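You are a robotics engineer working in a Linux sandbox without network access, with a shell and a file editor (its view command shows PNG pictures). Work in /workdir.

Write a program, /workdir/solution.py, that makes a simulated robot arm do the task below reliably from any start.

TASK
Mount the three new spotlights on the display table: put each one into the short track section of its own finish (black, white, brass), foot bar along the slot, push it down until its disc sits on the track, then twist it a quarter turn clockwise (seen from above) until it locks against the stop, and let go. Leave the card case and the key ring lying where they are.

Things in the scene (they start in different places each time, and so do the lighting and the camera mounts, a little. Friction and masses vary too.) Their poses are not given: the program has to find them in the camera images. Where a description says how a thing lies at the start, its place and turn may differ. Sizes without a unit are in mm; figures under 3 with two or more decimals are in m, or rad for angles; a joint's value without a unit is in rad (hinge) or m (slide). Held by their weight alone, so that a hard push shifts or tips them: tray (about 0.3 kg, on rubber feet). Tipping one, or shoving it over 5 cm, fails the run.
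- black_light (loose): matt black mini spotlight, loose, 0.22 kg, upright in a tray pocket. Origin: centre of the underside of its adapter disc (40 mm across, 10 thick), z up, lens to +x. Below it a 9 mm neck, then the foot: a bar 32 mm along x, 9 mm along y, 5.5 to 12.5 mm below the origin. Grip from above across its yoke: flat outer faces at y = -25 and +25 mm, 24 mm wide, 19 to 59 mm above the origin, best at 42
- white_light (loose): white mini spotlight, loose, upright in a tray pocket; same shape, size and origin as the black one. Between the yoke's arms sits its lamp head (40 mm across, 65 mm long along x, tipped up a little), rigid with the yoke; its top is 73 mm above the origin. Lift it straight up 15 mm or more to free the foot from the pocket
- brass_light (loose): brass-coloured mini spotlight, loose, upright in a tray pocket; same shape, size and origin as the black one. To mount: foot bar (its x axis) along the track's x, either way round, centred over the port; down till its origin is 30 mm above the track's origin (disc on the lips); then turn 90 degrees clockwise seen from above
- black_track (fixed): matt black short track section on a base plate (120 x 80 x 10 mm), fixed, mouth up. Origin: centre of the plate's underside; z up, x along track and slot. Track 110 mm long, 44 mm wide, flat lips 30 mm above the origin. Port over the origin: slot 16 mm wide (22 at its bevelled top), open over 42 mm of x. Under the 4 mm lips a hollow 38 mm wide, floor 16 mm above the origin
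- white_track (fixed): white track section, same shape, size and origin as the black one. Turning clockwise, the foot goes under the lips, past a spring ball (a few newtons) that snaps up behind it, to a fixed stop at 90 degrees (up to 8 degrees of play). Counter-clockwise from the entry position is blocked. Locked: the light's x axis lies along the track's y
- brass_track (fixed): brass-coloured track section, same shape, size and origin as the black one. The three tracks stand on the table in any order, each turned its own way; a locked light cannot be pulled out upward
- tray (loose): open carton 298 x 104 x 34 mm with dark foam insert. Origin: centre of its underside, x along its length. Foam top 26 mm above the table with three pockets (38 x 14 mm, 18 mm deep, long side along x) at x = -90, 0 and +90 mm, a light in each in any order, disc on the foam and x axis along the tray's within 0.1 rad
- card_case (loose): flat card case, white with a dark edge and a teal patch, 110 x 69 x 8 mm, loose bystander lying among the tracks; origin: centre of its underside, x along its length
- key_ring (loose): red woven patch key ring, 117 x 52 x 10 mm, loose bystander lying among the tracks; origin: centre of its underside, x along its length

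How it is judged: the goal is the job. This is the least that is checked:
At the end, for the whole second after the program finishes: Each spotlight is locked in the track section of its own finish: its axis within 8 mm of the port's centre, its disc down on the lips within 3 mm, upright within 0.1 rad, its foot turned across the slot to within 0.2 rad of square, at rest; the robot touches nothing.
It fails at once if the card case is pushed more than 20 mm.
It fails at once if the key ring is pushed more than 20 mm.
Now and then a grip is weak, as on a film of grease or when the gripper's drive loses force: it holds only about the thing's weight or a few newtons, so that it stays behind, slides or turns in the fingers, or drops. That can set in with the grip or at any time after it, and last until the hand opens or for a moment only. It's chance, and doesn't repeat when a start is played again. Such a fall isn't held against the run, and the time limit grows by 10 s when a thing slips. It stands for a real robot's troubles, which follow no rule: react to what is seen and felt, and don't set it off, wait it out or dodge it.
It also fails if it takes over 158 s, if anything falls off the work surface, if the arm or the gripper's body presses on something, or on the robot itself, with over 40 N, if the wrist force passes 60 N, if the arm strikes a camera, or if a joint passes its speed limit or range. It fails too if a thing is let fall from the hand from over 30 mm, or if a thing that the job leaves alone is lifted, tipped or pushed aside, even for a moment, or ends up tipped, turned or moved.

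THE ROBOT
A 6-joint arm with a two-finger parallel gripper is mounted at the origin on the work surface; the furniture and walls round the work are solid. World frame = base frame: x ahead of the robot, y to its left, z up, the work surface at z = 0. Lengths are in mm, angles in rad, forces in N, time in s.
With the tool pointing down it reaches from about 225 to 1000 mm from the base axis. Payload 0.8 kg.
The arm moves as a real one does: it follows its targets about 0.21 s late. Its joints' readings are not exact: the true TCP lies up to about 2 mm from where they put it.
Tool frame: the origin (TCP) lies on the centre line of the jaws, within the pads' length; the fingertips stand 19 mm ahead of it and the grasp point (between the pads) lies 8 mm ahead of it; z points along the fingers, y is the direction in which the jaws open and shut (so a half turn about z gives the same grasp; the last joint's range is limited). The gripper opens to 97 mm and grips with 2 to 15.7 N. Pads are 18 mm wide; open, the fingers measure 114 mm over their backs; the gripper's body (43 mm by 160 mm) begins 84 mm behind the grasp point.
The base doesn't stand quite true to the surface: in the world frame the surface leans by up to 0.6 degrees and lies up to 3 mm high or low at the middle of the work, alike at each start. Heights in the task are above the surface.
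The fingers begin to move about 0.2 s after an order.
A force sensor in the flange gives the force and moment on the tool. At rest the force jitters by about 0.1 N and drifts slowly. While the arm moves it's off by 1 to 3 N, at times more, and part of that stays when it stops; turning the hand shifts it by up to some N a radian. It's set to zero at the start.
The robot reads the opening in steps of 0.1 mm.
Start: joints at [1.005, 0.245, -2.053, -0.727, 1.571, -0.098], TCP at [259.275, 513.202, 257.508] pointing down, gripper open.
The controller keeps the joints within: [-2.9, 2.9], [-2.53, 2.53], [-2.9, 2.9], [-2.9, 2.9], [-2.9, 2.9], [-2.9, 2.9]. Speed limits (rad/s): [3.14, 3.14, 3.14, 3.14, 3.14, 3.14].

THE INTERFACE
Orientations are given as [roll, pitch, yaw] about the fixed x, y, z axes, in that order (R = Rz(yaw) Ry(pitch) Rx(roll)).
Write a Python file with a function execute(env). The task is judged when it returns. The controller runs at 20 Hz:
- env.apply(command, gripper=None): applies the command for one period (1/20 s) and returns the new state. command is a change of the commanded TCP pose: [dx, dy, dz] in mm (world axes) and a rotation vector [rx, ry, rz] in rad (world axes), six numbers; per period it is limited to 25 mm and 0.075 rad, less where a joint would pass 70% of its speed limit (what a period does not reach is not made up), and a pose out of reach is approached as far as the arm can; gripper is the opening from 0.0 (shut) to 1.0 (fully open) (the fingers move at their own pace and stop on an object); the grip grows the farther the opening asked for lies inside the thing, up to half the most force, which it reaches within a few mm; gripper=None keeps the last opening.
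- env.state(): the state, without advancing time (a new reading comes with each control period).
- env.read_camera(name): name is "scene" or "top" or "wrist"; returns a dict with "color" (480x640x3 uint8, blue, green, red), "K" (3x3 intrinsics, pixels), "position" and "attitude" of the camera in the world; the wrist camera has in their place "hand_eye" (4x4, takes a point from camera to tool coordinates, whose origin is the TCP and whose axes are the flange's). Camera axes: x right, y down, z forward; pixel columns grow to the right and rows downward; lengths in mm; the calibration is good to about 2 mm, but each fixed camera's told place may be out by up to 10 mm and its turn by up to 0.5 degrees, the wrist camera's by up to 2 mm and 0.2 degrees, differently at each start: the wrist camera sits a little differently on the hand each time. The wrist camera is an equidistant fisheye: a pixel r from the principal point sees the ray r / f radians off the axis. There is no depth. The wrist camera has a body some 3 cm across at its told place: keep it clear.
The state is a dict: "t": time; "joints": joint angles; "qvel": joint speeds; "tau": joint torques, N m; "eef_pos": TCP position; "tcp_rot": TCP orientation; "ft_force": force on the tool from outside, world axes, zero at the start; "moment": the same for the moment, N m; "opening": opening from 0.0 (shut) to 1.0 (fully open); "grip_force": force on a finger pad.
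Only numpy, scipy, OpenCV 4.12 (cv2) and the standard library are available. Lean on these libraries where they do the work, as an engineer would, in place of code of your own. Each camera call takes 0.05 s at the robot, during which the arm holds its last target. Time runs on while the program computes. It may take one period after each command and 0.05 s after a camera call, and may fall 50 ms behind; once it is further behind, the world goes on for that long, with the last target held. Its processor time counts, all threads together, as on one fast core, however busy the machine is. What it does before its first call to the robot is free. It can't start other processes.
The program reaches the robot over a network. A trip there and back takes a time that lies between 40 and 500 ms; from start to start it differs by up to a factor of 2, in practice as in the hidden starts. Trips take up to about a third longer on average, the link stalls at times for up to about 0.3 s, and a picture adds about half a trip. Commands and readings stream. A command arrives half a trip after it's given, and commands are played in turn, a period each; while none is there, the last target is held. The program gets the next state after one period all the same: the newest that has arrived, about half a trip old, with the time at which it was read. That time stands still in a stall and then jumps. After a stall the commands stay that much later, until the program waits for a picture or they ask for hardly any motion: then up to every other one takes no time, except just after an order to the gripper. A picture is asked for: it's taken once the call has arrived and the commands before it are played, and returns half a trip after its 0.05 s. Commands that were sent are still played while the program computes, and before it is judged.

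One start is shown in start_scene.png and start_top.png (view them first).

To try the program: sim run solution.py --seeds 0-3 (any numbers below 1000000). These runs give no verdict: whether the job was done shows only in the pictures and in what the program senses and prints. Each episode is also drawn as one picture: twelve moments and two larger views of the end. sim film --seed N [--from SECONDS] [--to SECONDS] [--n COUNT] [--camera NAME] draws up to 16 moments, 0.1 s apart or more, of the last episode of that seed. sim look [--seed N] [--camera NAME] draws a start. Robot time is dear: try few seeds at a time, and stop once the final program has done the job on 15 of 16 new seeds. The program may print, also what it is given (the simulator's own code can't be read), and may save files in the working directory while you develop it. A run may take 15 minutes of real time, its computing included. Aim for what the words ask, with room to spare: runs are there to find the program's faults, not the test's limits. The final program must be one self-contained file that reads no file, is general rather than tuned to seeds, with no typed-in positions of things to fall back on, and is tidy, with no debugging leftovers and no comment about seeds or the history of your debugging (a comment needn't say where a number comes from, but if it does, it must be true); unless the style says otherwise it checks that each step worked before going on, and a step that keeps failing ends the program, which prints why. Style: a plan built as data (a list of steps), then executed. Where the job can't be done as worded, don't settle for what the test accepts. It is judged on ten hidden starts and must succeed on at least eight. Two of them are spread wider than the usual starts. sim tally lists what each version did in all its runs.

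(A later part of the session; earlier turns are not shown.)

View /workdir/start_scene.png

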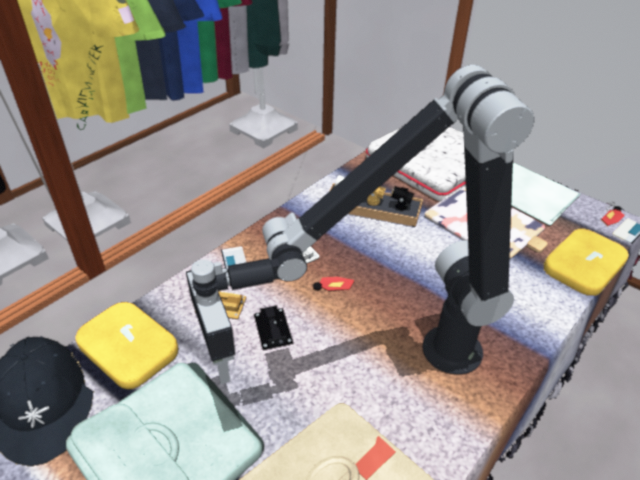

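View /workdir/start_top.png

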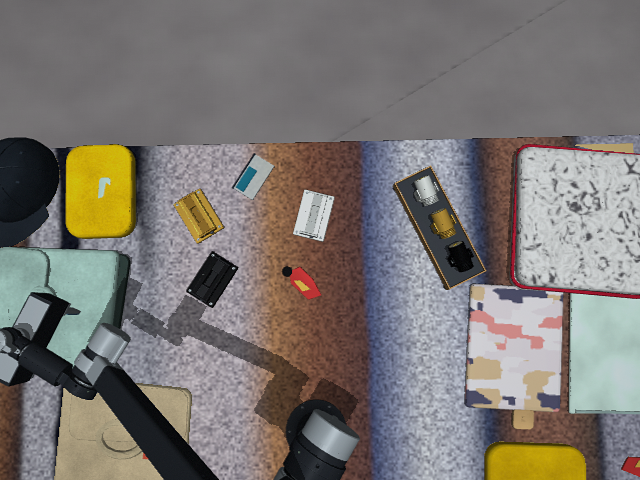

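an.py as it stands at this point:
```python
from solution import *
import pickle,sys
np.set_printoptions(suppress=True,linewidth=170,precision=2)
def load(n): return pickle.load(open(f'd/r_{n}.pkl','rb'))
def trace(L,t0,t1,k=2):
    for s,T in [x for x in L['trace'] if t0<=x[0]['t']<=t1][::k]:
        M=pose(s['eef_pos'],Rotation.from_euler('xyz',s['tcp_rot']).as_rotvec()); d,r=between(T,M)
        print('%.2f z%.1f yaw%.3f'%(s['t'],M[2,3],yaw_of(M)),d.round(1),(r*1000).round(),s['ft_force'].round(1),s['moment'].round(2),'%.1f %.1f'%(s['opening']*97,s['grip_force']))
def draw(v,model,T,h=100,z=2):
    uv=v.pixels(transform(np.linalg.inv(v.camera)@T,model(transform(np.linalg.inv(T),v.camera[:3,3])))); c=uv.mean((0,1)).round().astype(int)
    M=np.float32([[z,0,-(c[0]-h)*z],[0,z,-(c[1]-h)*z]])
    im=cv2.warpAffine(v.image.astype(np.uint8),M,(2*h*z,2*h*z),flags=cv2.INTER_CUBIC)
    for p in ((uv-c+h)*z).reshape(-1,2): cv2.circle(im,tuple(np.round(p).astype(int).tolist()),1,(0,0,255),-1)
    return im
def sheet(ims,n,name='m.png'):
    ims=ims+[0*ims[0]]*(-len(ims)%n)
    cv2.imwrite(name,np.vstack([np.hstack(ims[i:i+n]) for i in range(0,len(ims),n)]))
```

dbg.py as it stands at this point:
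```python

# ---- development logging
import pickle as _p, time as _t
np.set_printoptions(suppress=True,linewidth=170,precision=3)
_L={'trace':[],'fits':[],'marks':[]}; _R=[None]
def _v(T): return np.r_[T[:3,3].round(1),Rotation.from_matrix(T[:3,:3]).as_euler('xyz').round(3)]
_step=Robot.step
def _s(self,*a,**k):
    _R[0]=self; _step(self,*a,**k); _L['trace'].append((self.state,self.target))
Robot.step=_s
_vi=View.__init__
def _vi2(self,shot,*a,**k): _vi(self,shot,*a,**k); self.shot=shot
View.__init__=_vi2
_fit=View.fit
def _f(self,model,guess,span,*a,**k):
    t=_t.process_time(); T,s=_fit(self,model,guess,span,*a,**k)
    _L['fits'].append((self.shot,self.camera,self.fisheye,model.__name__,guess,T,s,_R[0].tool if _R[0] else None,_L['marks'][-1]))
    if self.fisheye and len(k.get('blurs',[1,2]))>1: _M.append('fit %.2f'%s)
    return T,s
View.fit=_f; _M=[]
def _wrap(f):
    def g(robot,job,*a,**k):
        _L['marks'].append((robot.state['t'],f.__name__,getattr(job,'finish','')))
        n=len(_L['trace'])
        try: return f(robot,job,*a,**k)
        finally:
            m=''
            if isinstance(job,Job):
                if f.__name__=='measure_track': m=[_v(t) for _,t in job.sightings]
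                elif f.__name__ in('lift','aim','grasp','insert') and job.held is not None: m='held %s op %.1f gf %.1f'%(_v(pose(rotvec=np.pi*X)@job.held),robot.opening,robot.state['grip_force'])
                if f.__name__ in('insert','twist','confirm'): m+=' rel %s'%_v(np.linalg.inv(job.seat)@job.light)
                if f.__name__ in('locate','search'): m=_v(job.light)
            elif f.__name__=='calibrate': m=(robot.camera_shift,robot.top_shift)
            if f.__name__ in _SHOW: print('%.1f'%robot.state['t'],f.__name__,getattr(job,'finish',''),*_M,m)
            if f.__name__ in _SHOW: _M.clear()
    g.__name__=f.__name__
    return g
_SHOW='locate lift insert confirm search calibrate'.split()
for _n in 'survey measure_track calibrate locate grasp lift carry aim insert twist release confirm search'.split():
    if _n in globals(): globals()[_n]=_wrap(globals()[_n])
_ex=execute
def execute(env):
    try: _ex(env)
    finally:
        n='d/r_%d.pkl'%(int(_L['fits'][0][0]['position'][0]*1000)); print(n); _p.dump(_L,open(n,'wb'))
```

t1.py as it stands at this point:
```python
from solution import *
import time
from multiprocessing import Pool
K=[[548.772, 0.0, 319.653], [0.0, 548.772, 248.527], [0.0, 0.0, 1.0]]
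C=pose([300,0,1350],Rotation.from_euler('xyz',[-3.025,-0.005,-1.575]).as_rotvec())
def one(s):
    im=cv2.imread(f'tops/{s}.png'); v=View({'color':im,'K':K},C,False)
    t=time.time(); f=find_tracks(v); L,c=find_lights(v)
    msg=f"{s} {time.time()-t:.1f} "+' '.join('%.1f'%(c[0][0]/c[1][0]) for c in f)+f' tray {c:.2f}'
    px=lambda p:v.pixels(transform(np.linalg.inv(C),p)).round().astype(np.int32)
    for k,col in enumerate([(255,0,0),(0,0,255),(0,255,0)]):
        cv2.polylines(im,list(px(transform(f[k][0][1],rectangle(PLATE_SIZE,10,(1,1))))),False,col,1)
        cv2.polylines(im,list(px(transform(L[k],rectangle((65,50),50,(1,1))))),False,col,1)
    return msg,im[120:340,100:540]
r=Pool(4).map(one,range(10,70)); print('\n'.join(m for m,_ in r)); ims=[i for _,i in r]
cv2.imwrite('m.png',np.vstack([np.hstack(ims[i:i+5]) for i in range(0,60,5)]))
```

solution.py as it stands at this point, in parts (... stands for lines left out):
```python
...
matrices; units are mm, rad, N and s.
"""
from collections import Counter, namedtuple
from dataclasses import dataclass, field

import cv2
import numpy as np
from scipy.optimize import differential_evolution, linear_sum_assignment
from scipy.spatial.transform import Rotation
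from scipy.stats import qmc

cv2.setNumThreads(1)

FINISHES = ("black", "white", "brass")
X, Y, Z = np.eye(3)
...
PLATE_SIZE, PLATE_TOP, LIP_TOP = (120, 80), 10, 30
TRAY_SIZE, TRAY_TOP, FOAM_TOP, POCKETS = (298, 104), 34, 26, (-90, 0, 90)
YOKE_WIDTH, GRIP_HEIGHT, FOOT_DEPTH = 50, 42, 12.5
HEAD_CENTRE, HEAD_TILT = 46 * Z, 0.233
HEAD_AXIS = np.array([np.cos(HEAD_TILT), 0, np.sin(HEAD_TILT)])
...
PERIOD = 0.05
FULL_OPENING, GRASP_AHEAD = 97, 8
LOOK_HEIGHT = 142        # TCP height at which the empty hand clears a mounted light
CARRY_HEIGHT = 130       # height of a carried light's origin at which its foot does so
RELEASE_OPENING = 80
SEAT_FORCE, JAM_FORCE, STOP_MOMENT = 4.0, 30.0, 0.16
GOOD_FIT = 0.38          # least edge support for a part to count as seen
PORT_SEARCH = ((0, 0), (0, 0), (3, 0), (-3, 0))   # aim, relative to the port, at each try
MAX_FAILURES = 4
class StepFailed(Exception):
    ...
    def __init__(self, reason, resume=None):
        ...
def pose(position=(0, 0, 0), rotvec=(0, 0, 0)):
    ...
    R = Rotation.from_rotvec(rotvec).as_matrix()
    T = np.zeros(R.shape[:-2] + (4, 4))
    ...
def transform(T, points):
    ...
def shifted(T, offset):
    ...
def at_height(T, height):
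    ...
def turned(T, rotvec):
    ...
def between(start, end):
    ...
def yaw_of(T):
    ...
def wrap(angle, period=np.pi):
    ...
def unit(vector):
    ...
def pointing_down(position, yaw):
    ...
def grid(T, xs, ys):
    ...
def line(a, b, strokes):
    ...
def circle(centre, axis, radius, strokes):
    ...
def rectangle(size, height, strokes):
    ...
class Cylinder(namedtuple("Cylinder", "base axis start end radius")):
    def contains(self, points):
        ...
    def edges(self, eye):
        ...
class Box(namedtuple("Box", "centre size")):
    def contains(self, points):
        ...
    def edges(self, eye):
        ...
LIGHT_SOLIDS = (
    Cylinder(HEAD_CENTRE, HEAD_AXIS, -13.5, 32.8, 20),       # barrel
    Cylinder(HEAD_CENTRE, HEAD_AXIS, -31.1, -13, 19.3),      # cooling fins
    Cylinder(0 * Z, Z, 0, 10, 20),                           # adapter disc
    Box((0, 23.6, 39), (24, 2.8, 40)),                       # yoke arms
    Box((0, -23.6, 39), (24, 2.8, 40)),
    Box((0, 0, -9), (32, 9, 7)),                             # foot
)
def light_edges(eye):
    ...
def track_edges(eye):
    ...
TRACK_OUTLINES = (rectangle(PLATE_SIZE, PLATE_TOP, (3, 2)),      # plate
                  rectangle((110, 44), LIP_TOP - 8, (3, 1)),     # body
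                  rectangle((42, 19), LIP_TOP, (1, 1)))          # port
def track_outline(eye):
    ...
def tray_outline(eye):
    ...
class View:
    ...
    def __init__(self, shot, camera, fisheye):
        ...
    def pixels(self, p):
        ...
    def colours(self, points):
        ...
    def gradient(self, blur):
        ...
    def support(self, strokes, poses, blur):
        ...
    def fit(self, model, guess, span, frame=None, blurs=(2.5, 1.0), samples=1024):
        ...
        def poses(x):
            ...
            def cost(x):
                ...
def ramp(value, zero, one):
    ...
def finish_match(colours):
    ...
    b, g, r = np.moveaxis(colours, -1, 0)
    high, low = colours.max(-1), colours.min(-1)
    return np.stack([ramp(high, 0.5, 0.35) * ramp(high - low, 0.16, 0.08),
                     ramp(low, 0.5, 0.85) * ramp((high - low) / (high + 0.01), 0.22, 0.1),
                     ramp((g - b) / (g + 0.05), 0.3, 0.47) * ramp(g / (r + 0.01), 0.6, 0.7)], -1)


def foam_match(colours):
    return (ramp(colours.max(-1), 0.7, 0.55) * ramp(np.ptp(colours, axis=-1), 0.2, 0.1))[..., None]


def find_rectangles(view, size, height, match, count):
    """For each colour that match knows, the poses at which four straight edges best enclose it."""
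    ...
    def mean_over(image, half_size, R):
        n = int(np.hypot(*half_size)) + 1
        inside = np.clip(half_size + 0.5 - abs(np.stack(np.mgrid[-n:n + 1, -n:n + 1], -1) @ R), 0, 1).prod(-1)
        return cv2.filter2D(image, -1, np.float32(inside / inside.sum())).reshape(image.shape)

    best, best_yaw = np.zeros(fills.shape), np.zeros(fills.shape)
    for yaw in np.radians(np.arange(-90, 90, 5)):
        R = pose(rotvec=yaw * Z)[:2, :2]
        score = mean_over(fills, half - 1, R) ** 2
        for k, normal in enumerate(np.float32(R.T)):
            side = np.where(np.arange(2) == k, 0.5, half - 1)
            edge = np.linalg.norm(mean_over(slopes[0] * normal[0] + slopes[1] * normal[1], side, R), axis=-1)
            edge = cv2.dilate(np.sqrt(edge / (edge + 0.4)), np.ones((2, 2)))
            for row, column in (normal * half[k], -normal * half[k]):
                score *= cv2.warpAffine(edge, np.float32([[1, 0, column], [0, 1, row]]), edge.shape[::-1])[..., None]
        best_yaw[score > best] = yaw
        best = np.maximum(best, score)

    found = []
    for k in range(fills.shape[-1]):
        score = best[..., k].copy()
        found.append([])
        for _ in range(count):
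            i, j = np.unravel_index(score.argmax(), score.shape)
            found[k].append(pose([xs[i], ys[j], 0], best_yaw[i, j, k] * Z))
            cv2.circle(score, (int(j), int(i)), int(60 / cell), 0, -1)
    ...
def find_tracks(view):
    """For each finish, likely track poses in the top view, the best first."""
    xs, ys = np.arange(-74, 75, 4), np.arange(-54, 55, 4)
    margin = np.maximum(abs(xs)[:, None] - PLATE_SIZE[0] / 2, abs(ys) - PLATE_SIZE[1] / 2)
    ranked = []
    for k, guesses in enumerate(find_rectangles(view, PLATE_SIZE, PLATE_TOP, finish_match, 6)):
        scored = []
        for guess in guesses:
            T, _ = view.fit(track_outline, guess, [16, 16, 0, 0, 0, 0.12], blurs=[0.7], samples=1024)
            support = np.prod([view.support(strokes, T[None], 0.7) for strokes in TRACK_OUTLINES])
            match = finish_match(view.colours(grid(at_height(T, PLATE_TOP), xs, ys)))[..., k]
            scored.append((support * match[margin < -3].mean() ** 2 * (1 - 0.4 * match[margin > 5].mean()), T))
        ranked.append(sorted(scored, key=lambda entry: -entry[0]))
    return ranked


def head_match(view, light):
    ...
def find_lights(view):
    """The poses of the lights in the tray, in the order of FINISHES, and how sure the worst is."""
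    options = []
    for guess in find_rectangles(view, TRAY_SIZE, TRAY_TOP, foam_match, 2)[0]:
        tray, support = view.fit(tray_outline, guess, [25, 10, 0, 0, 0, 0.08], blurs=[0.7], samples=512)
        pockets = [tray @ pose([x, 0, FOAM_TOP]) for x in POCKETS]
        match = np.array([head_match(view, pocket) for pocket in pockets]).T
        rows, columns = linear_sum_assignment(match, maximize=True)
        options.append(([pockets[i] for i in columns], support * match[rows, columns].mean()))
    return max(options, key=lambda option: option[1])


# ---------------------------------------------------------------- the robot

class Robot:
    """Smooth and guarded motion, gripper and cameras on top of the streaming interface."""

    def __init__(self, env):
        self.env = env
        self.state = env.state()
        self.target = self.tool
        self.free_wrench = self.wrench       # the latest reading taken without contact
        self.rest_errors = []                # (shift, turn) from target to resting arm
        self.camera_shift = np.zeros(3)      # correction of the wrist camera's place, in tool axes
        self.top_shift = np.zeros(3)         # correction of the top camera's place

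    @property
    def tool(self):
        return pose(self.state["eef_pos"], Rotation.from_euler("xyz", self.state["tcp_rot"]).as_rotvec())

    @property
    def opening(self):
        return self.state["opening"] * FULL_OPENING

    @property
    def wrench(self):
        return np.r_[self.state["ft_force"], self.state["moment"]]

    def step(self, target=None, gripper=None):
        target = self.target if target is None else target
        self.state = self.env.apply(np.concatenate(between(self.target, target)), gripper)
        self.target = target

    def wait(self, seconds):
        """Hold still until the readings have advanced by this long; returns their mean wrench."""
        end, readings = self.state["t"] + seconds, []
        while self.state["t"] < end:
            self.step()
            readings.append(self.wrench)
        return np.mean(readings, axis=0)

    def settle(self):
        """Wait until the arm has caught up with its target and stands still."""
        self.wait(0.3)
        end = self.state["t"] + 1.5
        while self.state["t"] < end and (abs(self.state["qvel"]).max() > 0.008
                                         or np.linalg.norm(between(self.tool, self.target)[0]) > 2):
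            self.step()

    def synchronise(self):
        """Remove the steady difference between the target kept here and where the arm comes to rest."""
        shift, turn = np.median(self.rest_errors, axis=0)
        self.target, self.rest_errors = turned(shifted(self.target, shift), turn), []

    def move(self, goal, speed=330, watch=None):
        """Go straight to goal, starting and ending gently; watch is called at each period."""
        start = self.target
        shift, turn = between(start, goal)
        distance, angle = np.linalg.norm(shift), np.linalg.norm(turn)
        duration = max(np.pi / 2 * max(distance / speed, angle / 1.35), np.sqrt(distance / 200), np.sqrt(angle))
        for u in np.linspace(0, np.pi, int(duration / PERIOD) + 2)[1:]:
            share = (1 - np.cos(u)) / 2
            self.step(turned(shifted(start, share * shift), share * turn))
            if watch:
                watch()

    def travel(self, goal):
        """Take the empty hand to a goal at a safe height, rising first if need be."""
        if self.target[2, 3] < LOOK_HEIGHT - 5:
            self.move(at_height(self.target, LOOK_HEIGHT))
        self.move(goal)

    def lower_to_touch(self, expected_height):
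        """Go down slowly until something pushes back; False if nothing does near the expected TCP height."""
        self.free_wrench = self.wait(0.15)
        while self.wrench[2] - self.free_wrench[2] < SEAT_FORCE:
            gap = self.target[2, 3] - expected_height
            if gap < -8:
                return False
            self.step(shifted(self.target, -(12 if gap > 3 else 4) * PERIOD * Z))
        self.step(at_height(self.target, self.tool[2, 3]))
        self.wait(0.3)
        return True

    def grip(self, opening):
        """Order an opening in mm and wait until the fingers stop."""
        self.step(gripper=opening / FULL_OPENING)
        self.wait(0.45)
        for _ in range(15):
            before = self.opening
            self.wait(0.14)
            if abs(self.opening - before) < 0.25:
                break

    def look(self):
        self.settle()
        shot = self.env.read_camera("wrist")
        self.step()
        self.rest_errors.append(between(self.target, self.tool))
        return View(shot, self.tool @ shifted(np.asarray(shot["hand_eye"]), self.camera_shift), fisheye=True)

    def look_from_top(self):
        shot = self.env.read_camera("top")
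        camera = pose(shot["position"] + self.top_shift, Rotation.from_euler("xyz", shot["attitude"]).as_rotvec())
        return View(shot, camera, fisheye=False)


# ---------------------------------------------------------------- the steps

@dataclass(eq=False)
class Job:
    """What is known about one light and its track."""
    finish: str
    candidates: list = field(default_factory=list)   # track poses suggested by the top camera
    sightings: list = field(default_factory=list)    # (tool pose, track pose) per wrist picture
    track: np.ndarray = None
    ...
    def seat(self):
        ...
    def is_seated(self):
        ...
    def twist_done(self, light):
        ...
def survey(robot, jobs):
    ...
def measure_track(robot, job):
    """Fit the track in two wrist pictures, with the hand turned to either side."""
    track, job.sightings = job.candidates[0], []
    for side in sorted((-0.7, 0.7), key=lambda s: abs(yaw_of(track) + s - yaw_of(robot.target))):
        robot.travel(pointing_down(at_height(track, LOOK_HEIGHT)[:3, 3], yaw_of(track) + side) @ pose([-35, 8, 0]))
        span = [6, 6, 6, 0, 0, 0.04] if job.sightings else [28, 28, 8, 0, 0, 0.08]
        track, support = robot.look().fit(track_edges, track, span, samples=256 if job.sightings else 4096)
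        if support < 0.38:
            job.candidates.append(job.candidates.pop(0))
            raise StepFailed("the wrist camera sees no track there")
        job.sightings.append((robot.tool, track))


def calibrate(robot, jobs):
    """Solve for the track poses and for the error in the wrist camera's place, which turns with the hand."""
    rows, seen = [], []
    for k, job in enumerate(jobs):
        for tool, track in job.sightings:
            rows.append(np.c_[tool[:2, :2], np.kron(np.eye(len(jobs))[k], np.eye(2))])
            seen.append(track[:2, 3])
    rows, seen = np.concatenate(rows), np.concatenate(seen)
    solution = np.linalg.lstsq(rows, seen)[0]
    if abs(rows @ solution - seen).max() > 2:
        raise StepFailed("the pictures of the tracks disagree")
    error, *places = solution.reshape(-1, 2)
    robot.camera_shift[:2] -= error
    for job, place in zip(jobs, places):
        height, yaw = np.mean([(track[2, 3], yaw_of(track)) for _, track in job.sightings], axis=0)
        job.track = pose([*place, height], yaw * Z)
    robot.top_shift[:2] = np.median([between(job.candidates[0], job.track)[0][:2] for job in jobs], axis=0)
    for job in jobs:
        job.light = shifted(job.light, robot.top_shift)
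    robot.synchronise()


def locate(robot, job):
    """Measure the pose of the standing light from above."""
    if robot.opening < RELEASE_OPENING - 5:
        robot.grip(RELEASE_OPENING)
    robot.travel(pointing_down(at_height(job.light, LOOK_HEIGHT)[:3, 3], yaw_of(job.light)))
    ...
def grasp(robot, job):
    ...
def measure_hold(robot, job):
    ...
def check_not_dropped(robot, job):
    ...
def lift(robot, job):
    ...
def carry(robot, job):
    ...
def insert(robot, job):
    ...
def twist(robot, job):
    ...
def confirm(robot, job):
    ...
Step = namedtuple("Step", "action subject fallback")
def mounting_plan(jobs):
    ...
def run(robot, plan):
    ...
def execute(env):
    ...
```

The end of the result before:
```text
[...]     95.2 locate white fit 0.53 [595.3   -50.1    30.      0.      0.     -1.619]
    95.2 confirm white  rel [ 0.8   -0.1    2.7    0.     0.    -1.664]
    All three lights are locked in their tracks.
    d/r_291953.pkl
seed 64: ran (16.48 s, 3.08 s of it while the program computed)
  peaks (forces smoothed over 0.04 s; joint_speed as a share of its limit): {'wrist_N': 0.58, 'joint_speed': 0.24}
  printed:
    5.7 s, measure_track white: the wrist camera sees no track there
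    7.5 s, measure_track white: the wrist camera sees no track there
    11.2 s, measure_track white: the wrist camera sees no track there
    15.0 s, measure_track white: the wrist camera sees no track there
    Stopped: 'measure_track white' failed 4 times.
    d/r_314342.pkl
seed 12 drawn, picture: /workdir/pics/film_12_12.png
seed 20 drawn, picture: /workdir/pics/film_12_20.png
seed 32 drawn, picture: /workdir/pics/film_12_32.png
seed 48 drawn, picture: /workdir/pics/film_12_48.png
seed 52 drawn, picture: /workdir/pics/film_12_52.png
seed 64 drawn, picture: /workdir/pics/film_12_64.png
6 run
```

```bash
cd /workdir; python3 -c "
from an import *
ims=[]
for n in (278753,314342):
  L=load(n)
  for f in L['fits']:
    if f[3]=='track_edges': ims.append(draw(View(*f[:3]),track_edges,f[5],120)); print(f[4][:3,3],yaw_of(f[4]),f[5][:3,3],yaw_of(f[5]),f[6])
  v=View(*L['fits'][0][:3]); r=find_tracks(v)[1]; print([(round(s,4),T[:2,3]) for s,T in r])
  ims+=[draw(v,track_outline,T,40,6) for s,T in r[:2]]
sheet(ims,4)"
```

View /workdir/m.png

```text
[608.53 341.37   0.  ] -0.5444486655076732 [609.56 331.76  -8.78] -0.5358627589880636 0.43854260444641113
[609.56 331.76  -8.78] -0.5358627589880636 [606.29 332.15  -6.85] -0.538357068435887 0.40382567048072815
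[530.73 134.3    0.  ] -0.1243563945156747 [532.73 122.03  -0.09] -0.12032410961081554 0.6276968121528625
[532.73 122.03  -0.09] -0.12032410961081554 [535.15 124.56   0.4 ] -0.11998640786965006 0.6057414412498474
[554.68   1.37   0.  ] 0.177895874560982 [556.88  -5.03  -0.31] 0.1946007994245811 0.7569947242736816
[556.88  -5.03  -0.31] 0.1946007994245811 [555.23  -7.42  -0.96] 0.1948608125358321 0.76199871301651
[(np.float32(0.0363), array([608.53, 341.37])), (np.float32(0.0087), array([487.14, 220.98])), (np.float32(0.0082), array([ 584.9 , -324.88])), (np.float32(0.0073), array([ 244.62, -311.41])), (np.float32(0.0052), array([ 519.9 , -295.51])), (np.float32(0.0045), array([591.47, 211.43]))]
[658.27 334.21   0.  ] -0.5735060627698298 [665.38 361.21   0.52] -0.6174885106490134 0.309449166059494
[671.87 218.58   0.  ] -0.3175378408817604 [671.62 210.12   3.36] -0.39230072577562763 0.28648045659065247
[ 591.96 -358.91    0.  ] 0.062470722346259284 [ 573.67 -359.01    7.97] 0.08638780142693452 0.28871801495552063
[600.23 243.35   0.  ] 1.1417837035211724 [570.29 242.24  -8.57] 1.1440322322787884 0.2646596431732178
[(np.float32(0.0103), array([658.27, 334.21])), (np.float32(0.009), array([671.87, 218.58])), (np.float32(0.0086), array([ 591.96, -358.91])), (np.float32(0.0074), array([600.23, 243.35])), (np.float32(0.0056), array([520.52, 364.48])), (np.float32(0.0041), array([ 680.81, -303.54]))]
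```

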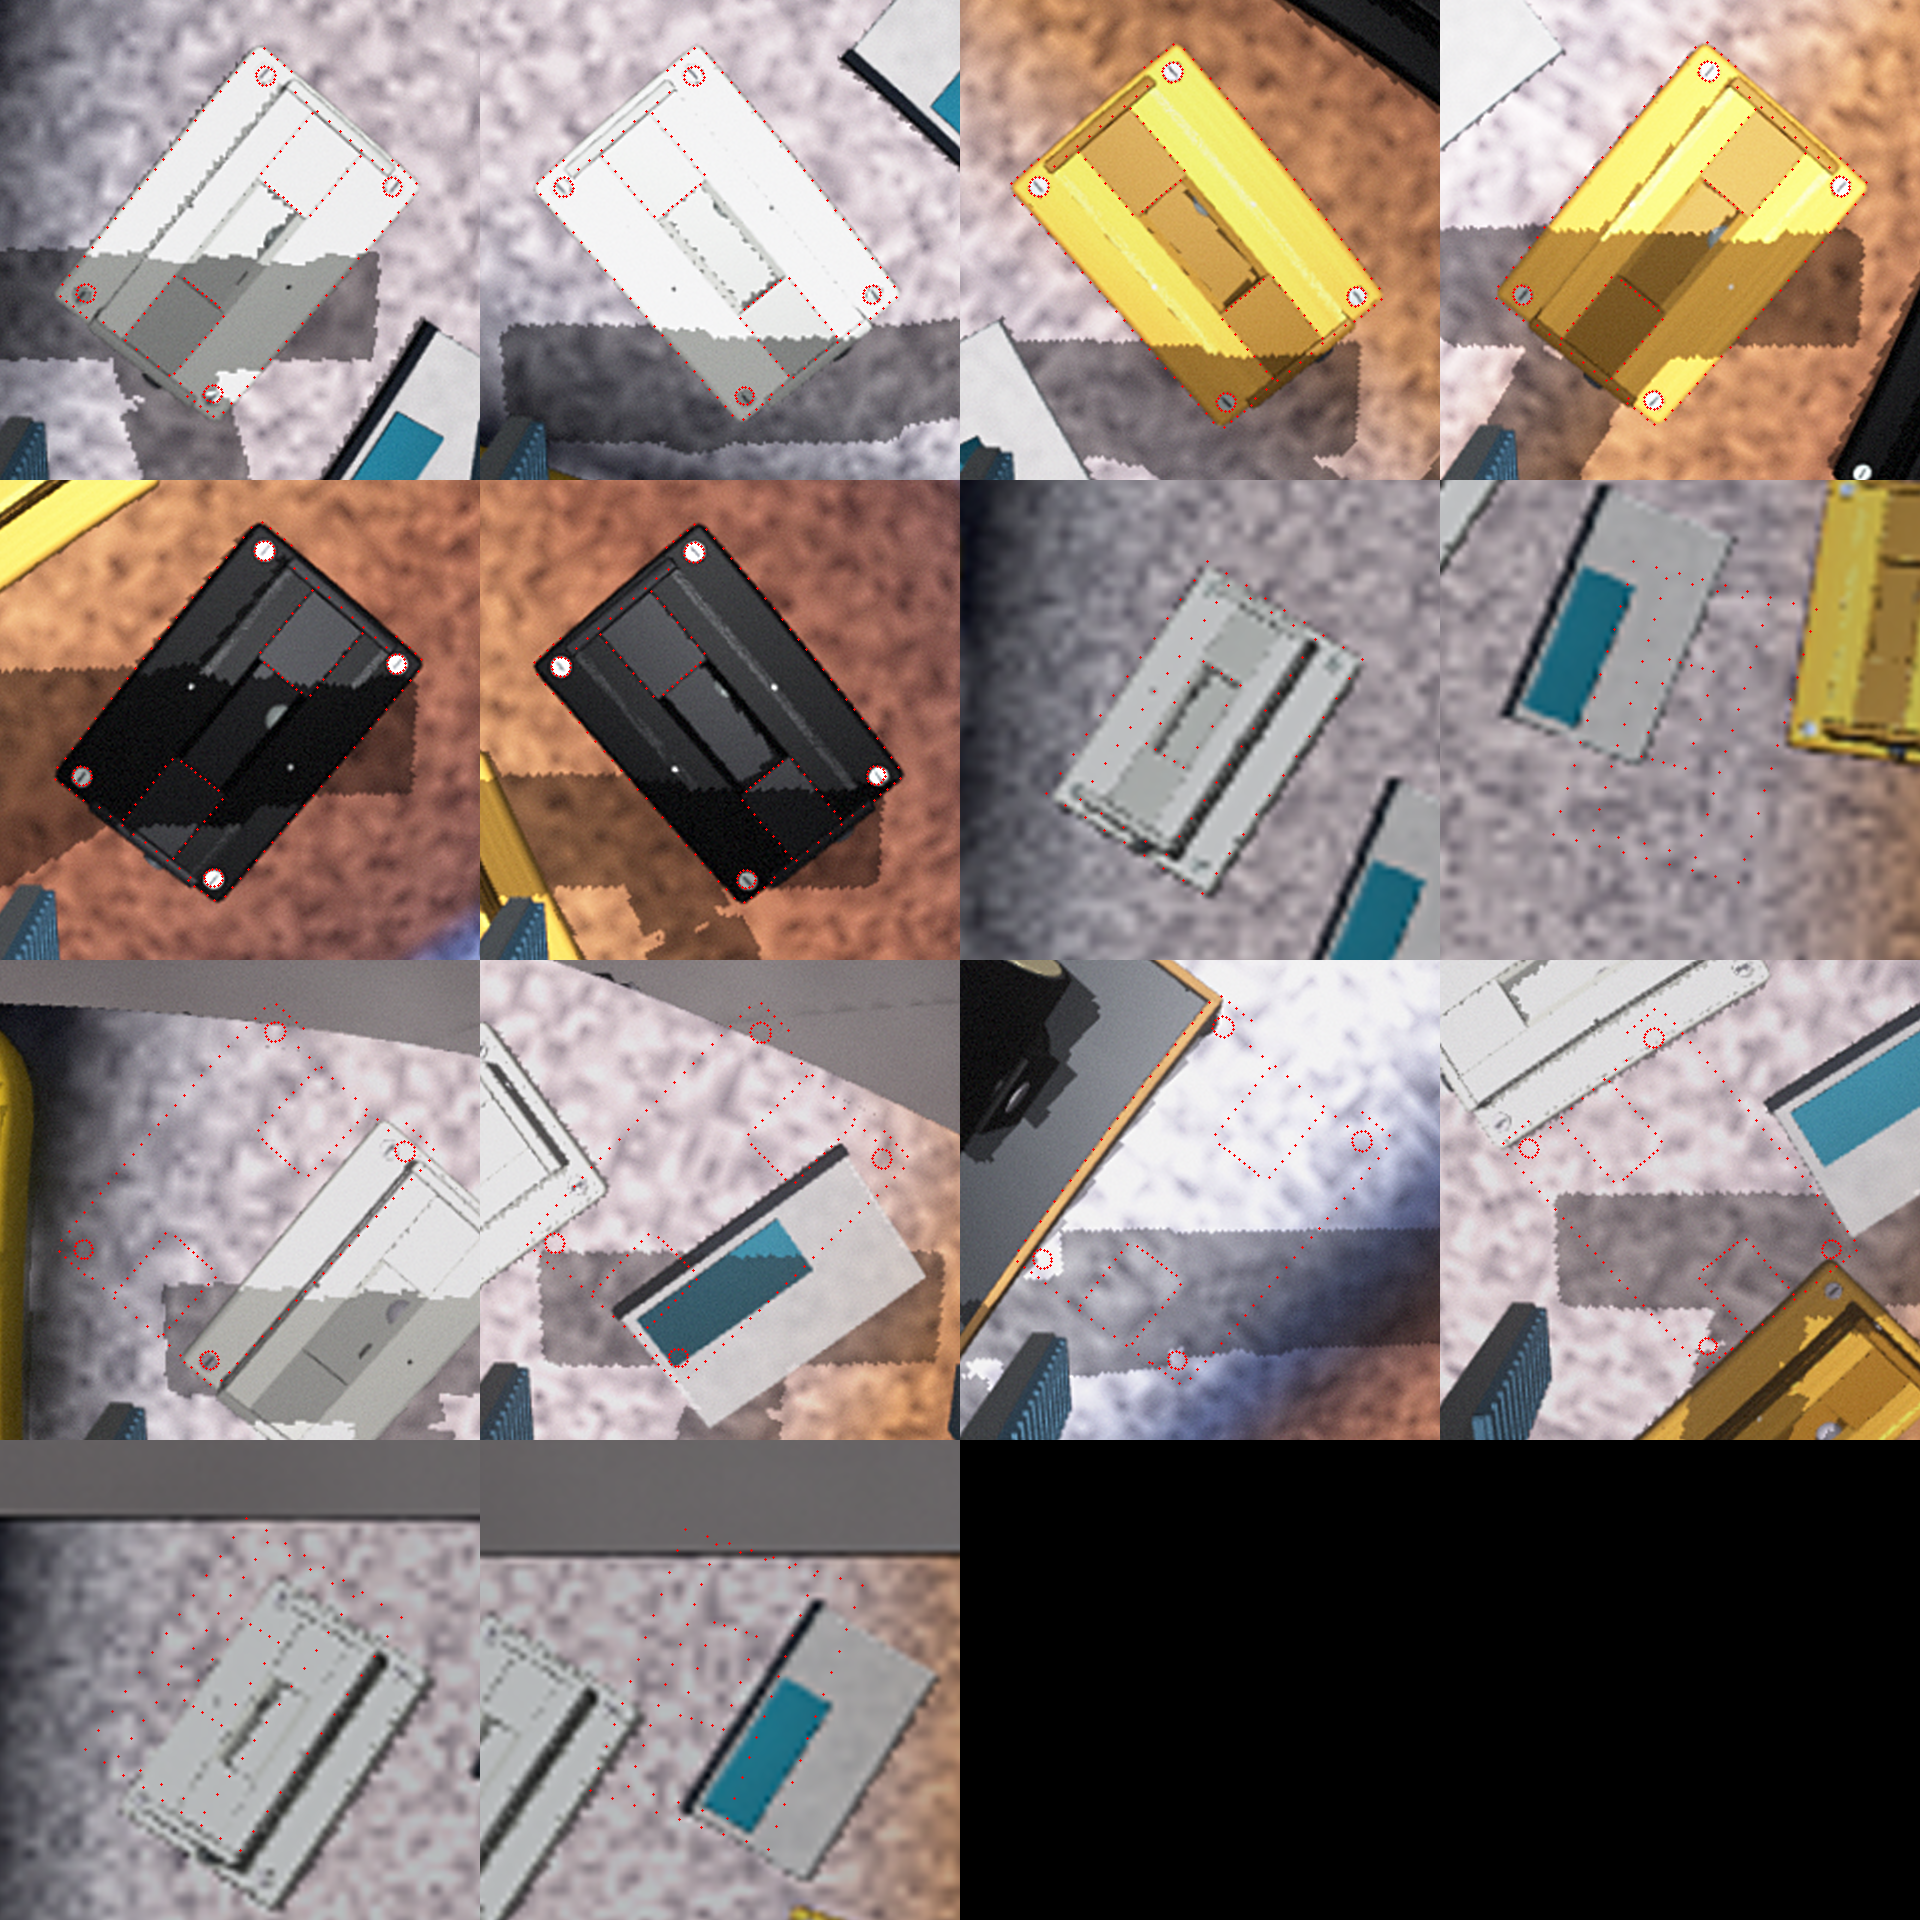

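```bash
cd /workdir; for s in $(seq 70 129); do p=$(sim look --seed $s --camera top | awk '{print $2}'); mv $p tops/$s.png; done
python3 - <<'E'
s=open('solution.py').read()
s=s.replace('''def foam_match(''','''def plate_match(colours):
    """finish_match for a patch of the top view, where white must also be smoother than the cloth."""
    level = np.uint8(np.clip(200 * colours[..., 1], 0, 255))
    speckle = cv2.medianBlur(cv2.absdiff(level, cv2.medianBlur(level, 5)), 5)
    match = finish_match(colours)
    match[..., FINISHES.index("white")] *= 0.4 + 0.6 * ramp(np.float32(speckle), 5, 2)
    return match


def foam_match(''')
s=s.replace("PLATE_TOP, finish_match, 6)","PLATE_TOP, plate_match, 6)").replace("match = finish_match(view.colours(grid(at_height(T, PLATE_TOP)","match = plate_match(view.colours(grid(at_height(T, PLATE_TOP)").replace("np.arange(-74, 75, 4), np.arange(-54, 55, 4)","np.arange(-75, 76, 3), np.arange(-54, 55, 3)").replace("int(60 / cell)","int(36 / cell)")
a=s.index('def calibrate'); b=s.index('    robot.top_shift[:2] =')
s=s[:a]+'''def calibrate(robot, jobs):
    """Solve for the track positions and for the error in the wrist camera's place, which turns with the hand.

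    A sighting fixes the direction to a track well and its distance less so; the table is nearly level.
    """
    def residuals(x):
        correction, places, errors = np.r_[x[:2], 0], x[2:].reshape(-1, 3), []
        for job, place, other in zip(jobs, places, np.roll(places, 1, axis=0)):
            for seen in job.sightings:
                miss = seen.track[:3, 3] + seen.tool[:3, :3] @ correction - place
                ray = unit(seen.track[:3, 3] - seen.eye)
                errors += [*np.cross(miss, ray) / 0.3, miss @ ray / np.interp(seen.support, (0.4, 0.7), (5, 1))]
            errors.append((place[2] - other[2]) / (1 + 0.008 * np.linalg.norm(place - other)))
        return errors

    solution = least_squares(residuals, np.concatenate([[0, 0]] + [job.sightings[0].track[:3, 3] for job in jobs]))
    if abs(solution.fun).max() > 7:
        raise StepFailed("the pictures of the tracks disagree")
    robot.camera_shift[:2] = solution.x[:2]
    for job, place in zip(jobs, solution.x[2:].reshape(-1, 3)):
        job.track = pose(place, np.mean([yaw_of(seen.track) for seen in job.sightings]) * Z)
'''+s[b:]
s=s.replace("differential_evolution, linear","differential_evolution, least_squares, linear")
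s=s.replace('''        track, support = robot.look().fit(track_edges,''','''        view = robot.look()
        track, support = view.fit(track_edges,''').replace("append((robot.tool, track))","append(Sighting(robot.tool, view.camera[:3, 3], track, support))").replace("pose([-35, 8, 0])","pose([-24, 8, 0])")
s=s.replace('''@dataclass(eq=False)''','''Sighting = namedtuple("Sighting", "tool eye track support")


@dataclass(eq=False)''').replace("# (tool pose, track pose) per wrist picture","# the track as seen in each wrist picture")
open('solution.py','w').write(s)
E
sed -i 's/\[_v(t) for _,t in job.sightings\]/[_v(t.track) for t in job.sightings]/' dbg.py
sed -i 's/range(10,70)/range(10,130)/; s/range(0,60,5)/range(50,120,5)/' t1.py
OPENBLAS_NUM_THREADS=1 python3 t1.py > o.txt; for k in 3 4 5 7; do sort -n -k$k o.txt | head -4; echo; done
cat > t4.py <<'E'
from an import *
import glob
def mk(w,z,dots,both=False,slot=False):
  def m(eye):
    parts = []
    for s in (-1, 1):
        parts += [line([-56, w * s, z], [56, w * s, z], 6),
                  line([21.5 * s, -8, LIP_TOP], [21.5 * s, 8, LIP_TOP], 2),
                  line([51.8 * s, -20, LIP_TOP], [51.8 * s, 20, LIP_TOP], 2)]
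        if dots: parts+=[circle(np.array([0,dots*s,30]),Z,1.1,4)]
        for t in (-1, 1):
            parts += [line([(20+w) * s, 25 * t, z], [(20+w) * s, 38 * t, z], 1),
                      line([23 * s, 11 * t, LIP_TOP], [50 * s, 11 * t, LIP_TOP], 2),
                      circle(np.array([52 * s, 31 * t, 11]), Z, 3.5, 4)]
    return np.concatenate(parts)
  return m
data=[]
for f in glob.glob('d/r_*.pkl'):
    L=pickle.load(open(f,'rb'))
    for fin in FINISHES:
        ms=[i for i,m in enumerate(L['marks']) if m[1:]==('insert',fin)]
        if not ms: continue
        t=L['marks'][ms[0]+1][0]; z=[s for s,_ in L['trace'] if s['t']==t][0]['eef_pos'][2]
        h=[x for x in L['fits'] if x[8]==L['marks'][ms[0]]][0]; z+=h[5][2,3]-h[7][2,3]-30
        data+=[(fin,View(*x[:3]),x[5],z) for x in L['fits'] if x[3]=='track_edges' and x[8][2]==fin]
for a in ((40,8,0),(40,8,20),(40,8,20.5),(40,8,21),(39.6,8,20.5),(39.3,8,20.5)):
    r=[(fin,)+v.fit(mk(*a),T,[3,3,7,0,0,.03],samples=256)+(z,) for fin,v,T,z in data]
    print(a)
    for fin in FINISHES: print('  ',fin,np.array([T[2,3]-z for f,T,s,z in r if f==fin]).round(1),np.min([s for f,T,s,z in r if f==fin]).round(3))
E
python3 t4.py
```

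View /workdir/m.png

```text
115 2.4 1.2 11.5 10.8 tray 0.67
30 2.5 1.2 15.3 10.9 tray 0.64
72 2.4 1.2 9.6 6.6 tray 0.64
79 2.3 1.3 7.5 3.8 tray 0.65

105 2.4 6.3 1.0 15.0 tray 0.69
57 2.4 4.0 1.8 12.1 tray 0.69
106 2.4 2.4 2.1 5.8 tray 0.63
43 2.4 3.0 2.1 6.6 tray 0.68

119 2.3 3.9 4.0 3.3 tray 0.67
116 2.4 3.1 6.2 3.4 tray 0.55
127 2.4 2.5 6.5 3.6 tray 0.64
87 2.3 3.3 5.7 3.6 tray 0.66

20 2.4 4.2 12.4 10.8 tray 0.46
71 2.4 2.2 23.5 7.3 tray 0.51
41 2.4 1.5 3.1 9.7 tray 0.53
116 2.4 3.1 6.2 3.4 tray 0.55

(40, 8, 0)
   black [-2.5 -1.3 -2.7 -2.7 -1.8 -1.7 -2.  -2.  -3.  -2.7  0.7  0.3] 0.705
   white [-3.7 -3.5 -6.8 -4.9 -2.1 -1.9 -0.6  1.1  1.5 -1.2 -3.7 -3.7 -1.  -1. ] 0.404
   brass [-2.7 -2.5 -1.  -0.8 -0.3 -0.  -0.6 -0.8  0.2  0.8 -0.3 -0.1] 0.595
(40, 8, 20)
   black [-0.8  0.3 -1.9 -2.   0.  -1.4 -1.2 -0.8 -2.3 -2.3  2.2  0.9] 0.708
   white [-3.1 -1.9 -6.8 -3.8 -1.6 -2.2 -0.2  1.   1.8 -0.6 -3.8 -3.8 -0.9 -1.2] 0.373
   brass [-0.9 -2.3 -0.9 -0.5 -0.3  0.2 -0.5 -0.5  0.5  0.8  0.   0.2] 0.565
(40, 8, 20.5)
   black [-1.6 -0.7 -1.9 -2.2 -0.4 -1.3 -1.2 -1.1 -2.4 -0.1  2.5  1. ] 0.727
   white [-3.4 -2.3 -2.7 -4.  -2.1 -0.6  0.3  1.4  1.7 -0.8 -2.8 -2.8 -0.7 -0.8] 0.386
   brass [-0.8 -1.8 -0.4  0.   0.3  0.7  0.4  0.3  1.   1.2  0.4  0.7] 0.591
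(40, 8, 21)
   black [-2.4 -1.1 -2.4 -2.6 -1.5 -1.6 -1.8 -1.8 -2.9 -2.5  2.1  0.5] 0.734
   white [-3.1 -2.2 -2.9 -3.6 -1.6 -1.2 -0.2  1.2  1.6 -0.9 -3.2 -3.2 -0.8 -0.5] 0.408
   brass [-1.  -2.5 -0.7 -0.5 -0.2  0.2 -0.2 -0.4  0.6  0.7  0.2  0. ] 0.604
(39.6, 8, 20.5)
   black [-1.2 -0.3 -1.3 -1.3  0.2 -0.9 -0.4 -0.6 -1.8  0.4  3.1  5. ] 0.726
   white [-2.8 -2.5 -2.1 -1.2 -0.5  0.1  2.3  2.   1.8 -0.4 -2.  -1.8  0.1 -0. ] 0.395
   brass [-0.1 -1.2  0.3  0.5  0.8  1.1  0.9  1.   0.7  1.5  2.   2.1] 0.589
(39.3, 8, 20.5)
   black [ 2.   2.8 -0.5 -0.7  3.2  0.3  2.9  0.2 -1.3  0.9  3.6  5.6] 0.722
   white [-0.8 -1.8 -1.6  0.2  0.1  0.5  2.4  2.5  1.8  0.7 -1.4  0.1  1.4  0.5] 0.401
   brass [0.2 0.1 0.9 2.4 1.3 1.5 1.4 1.7 0.9 1.9 2.7 2.9] 0.585
```

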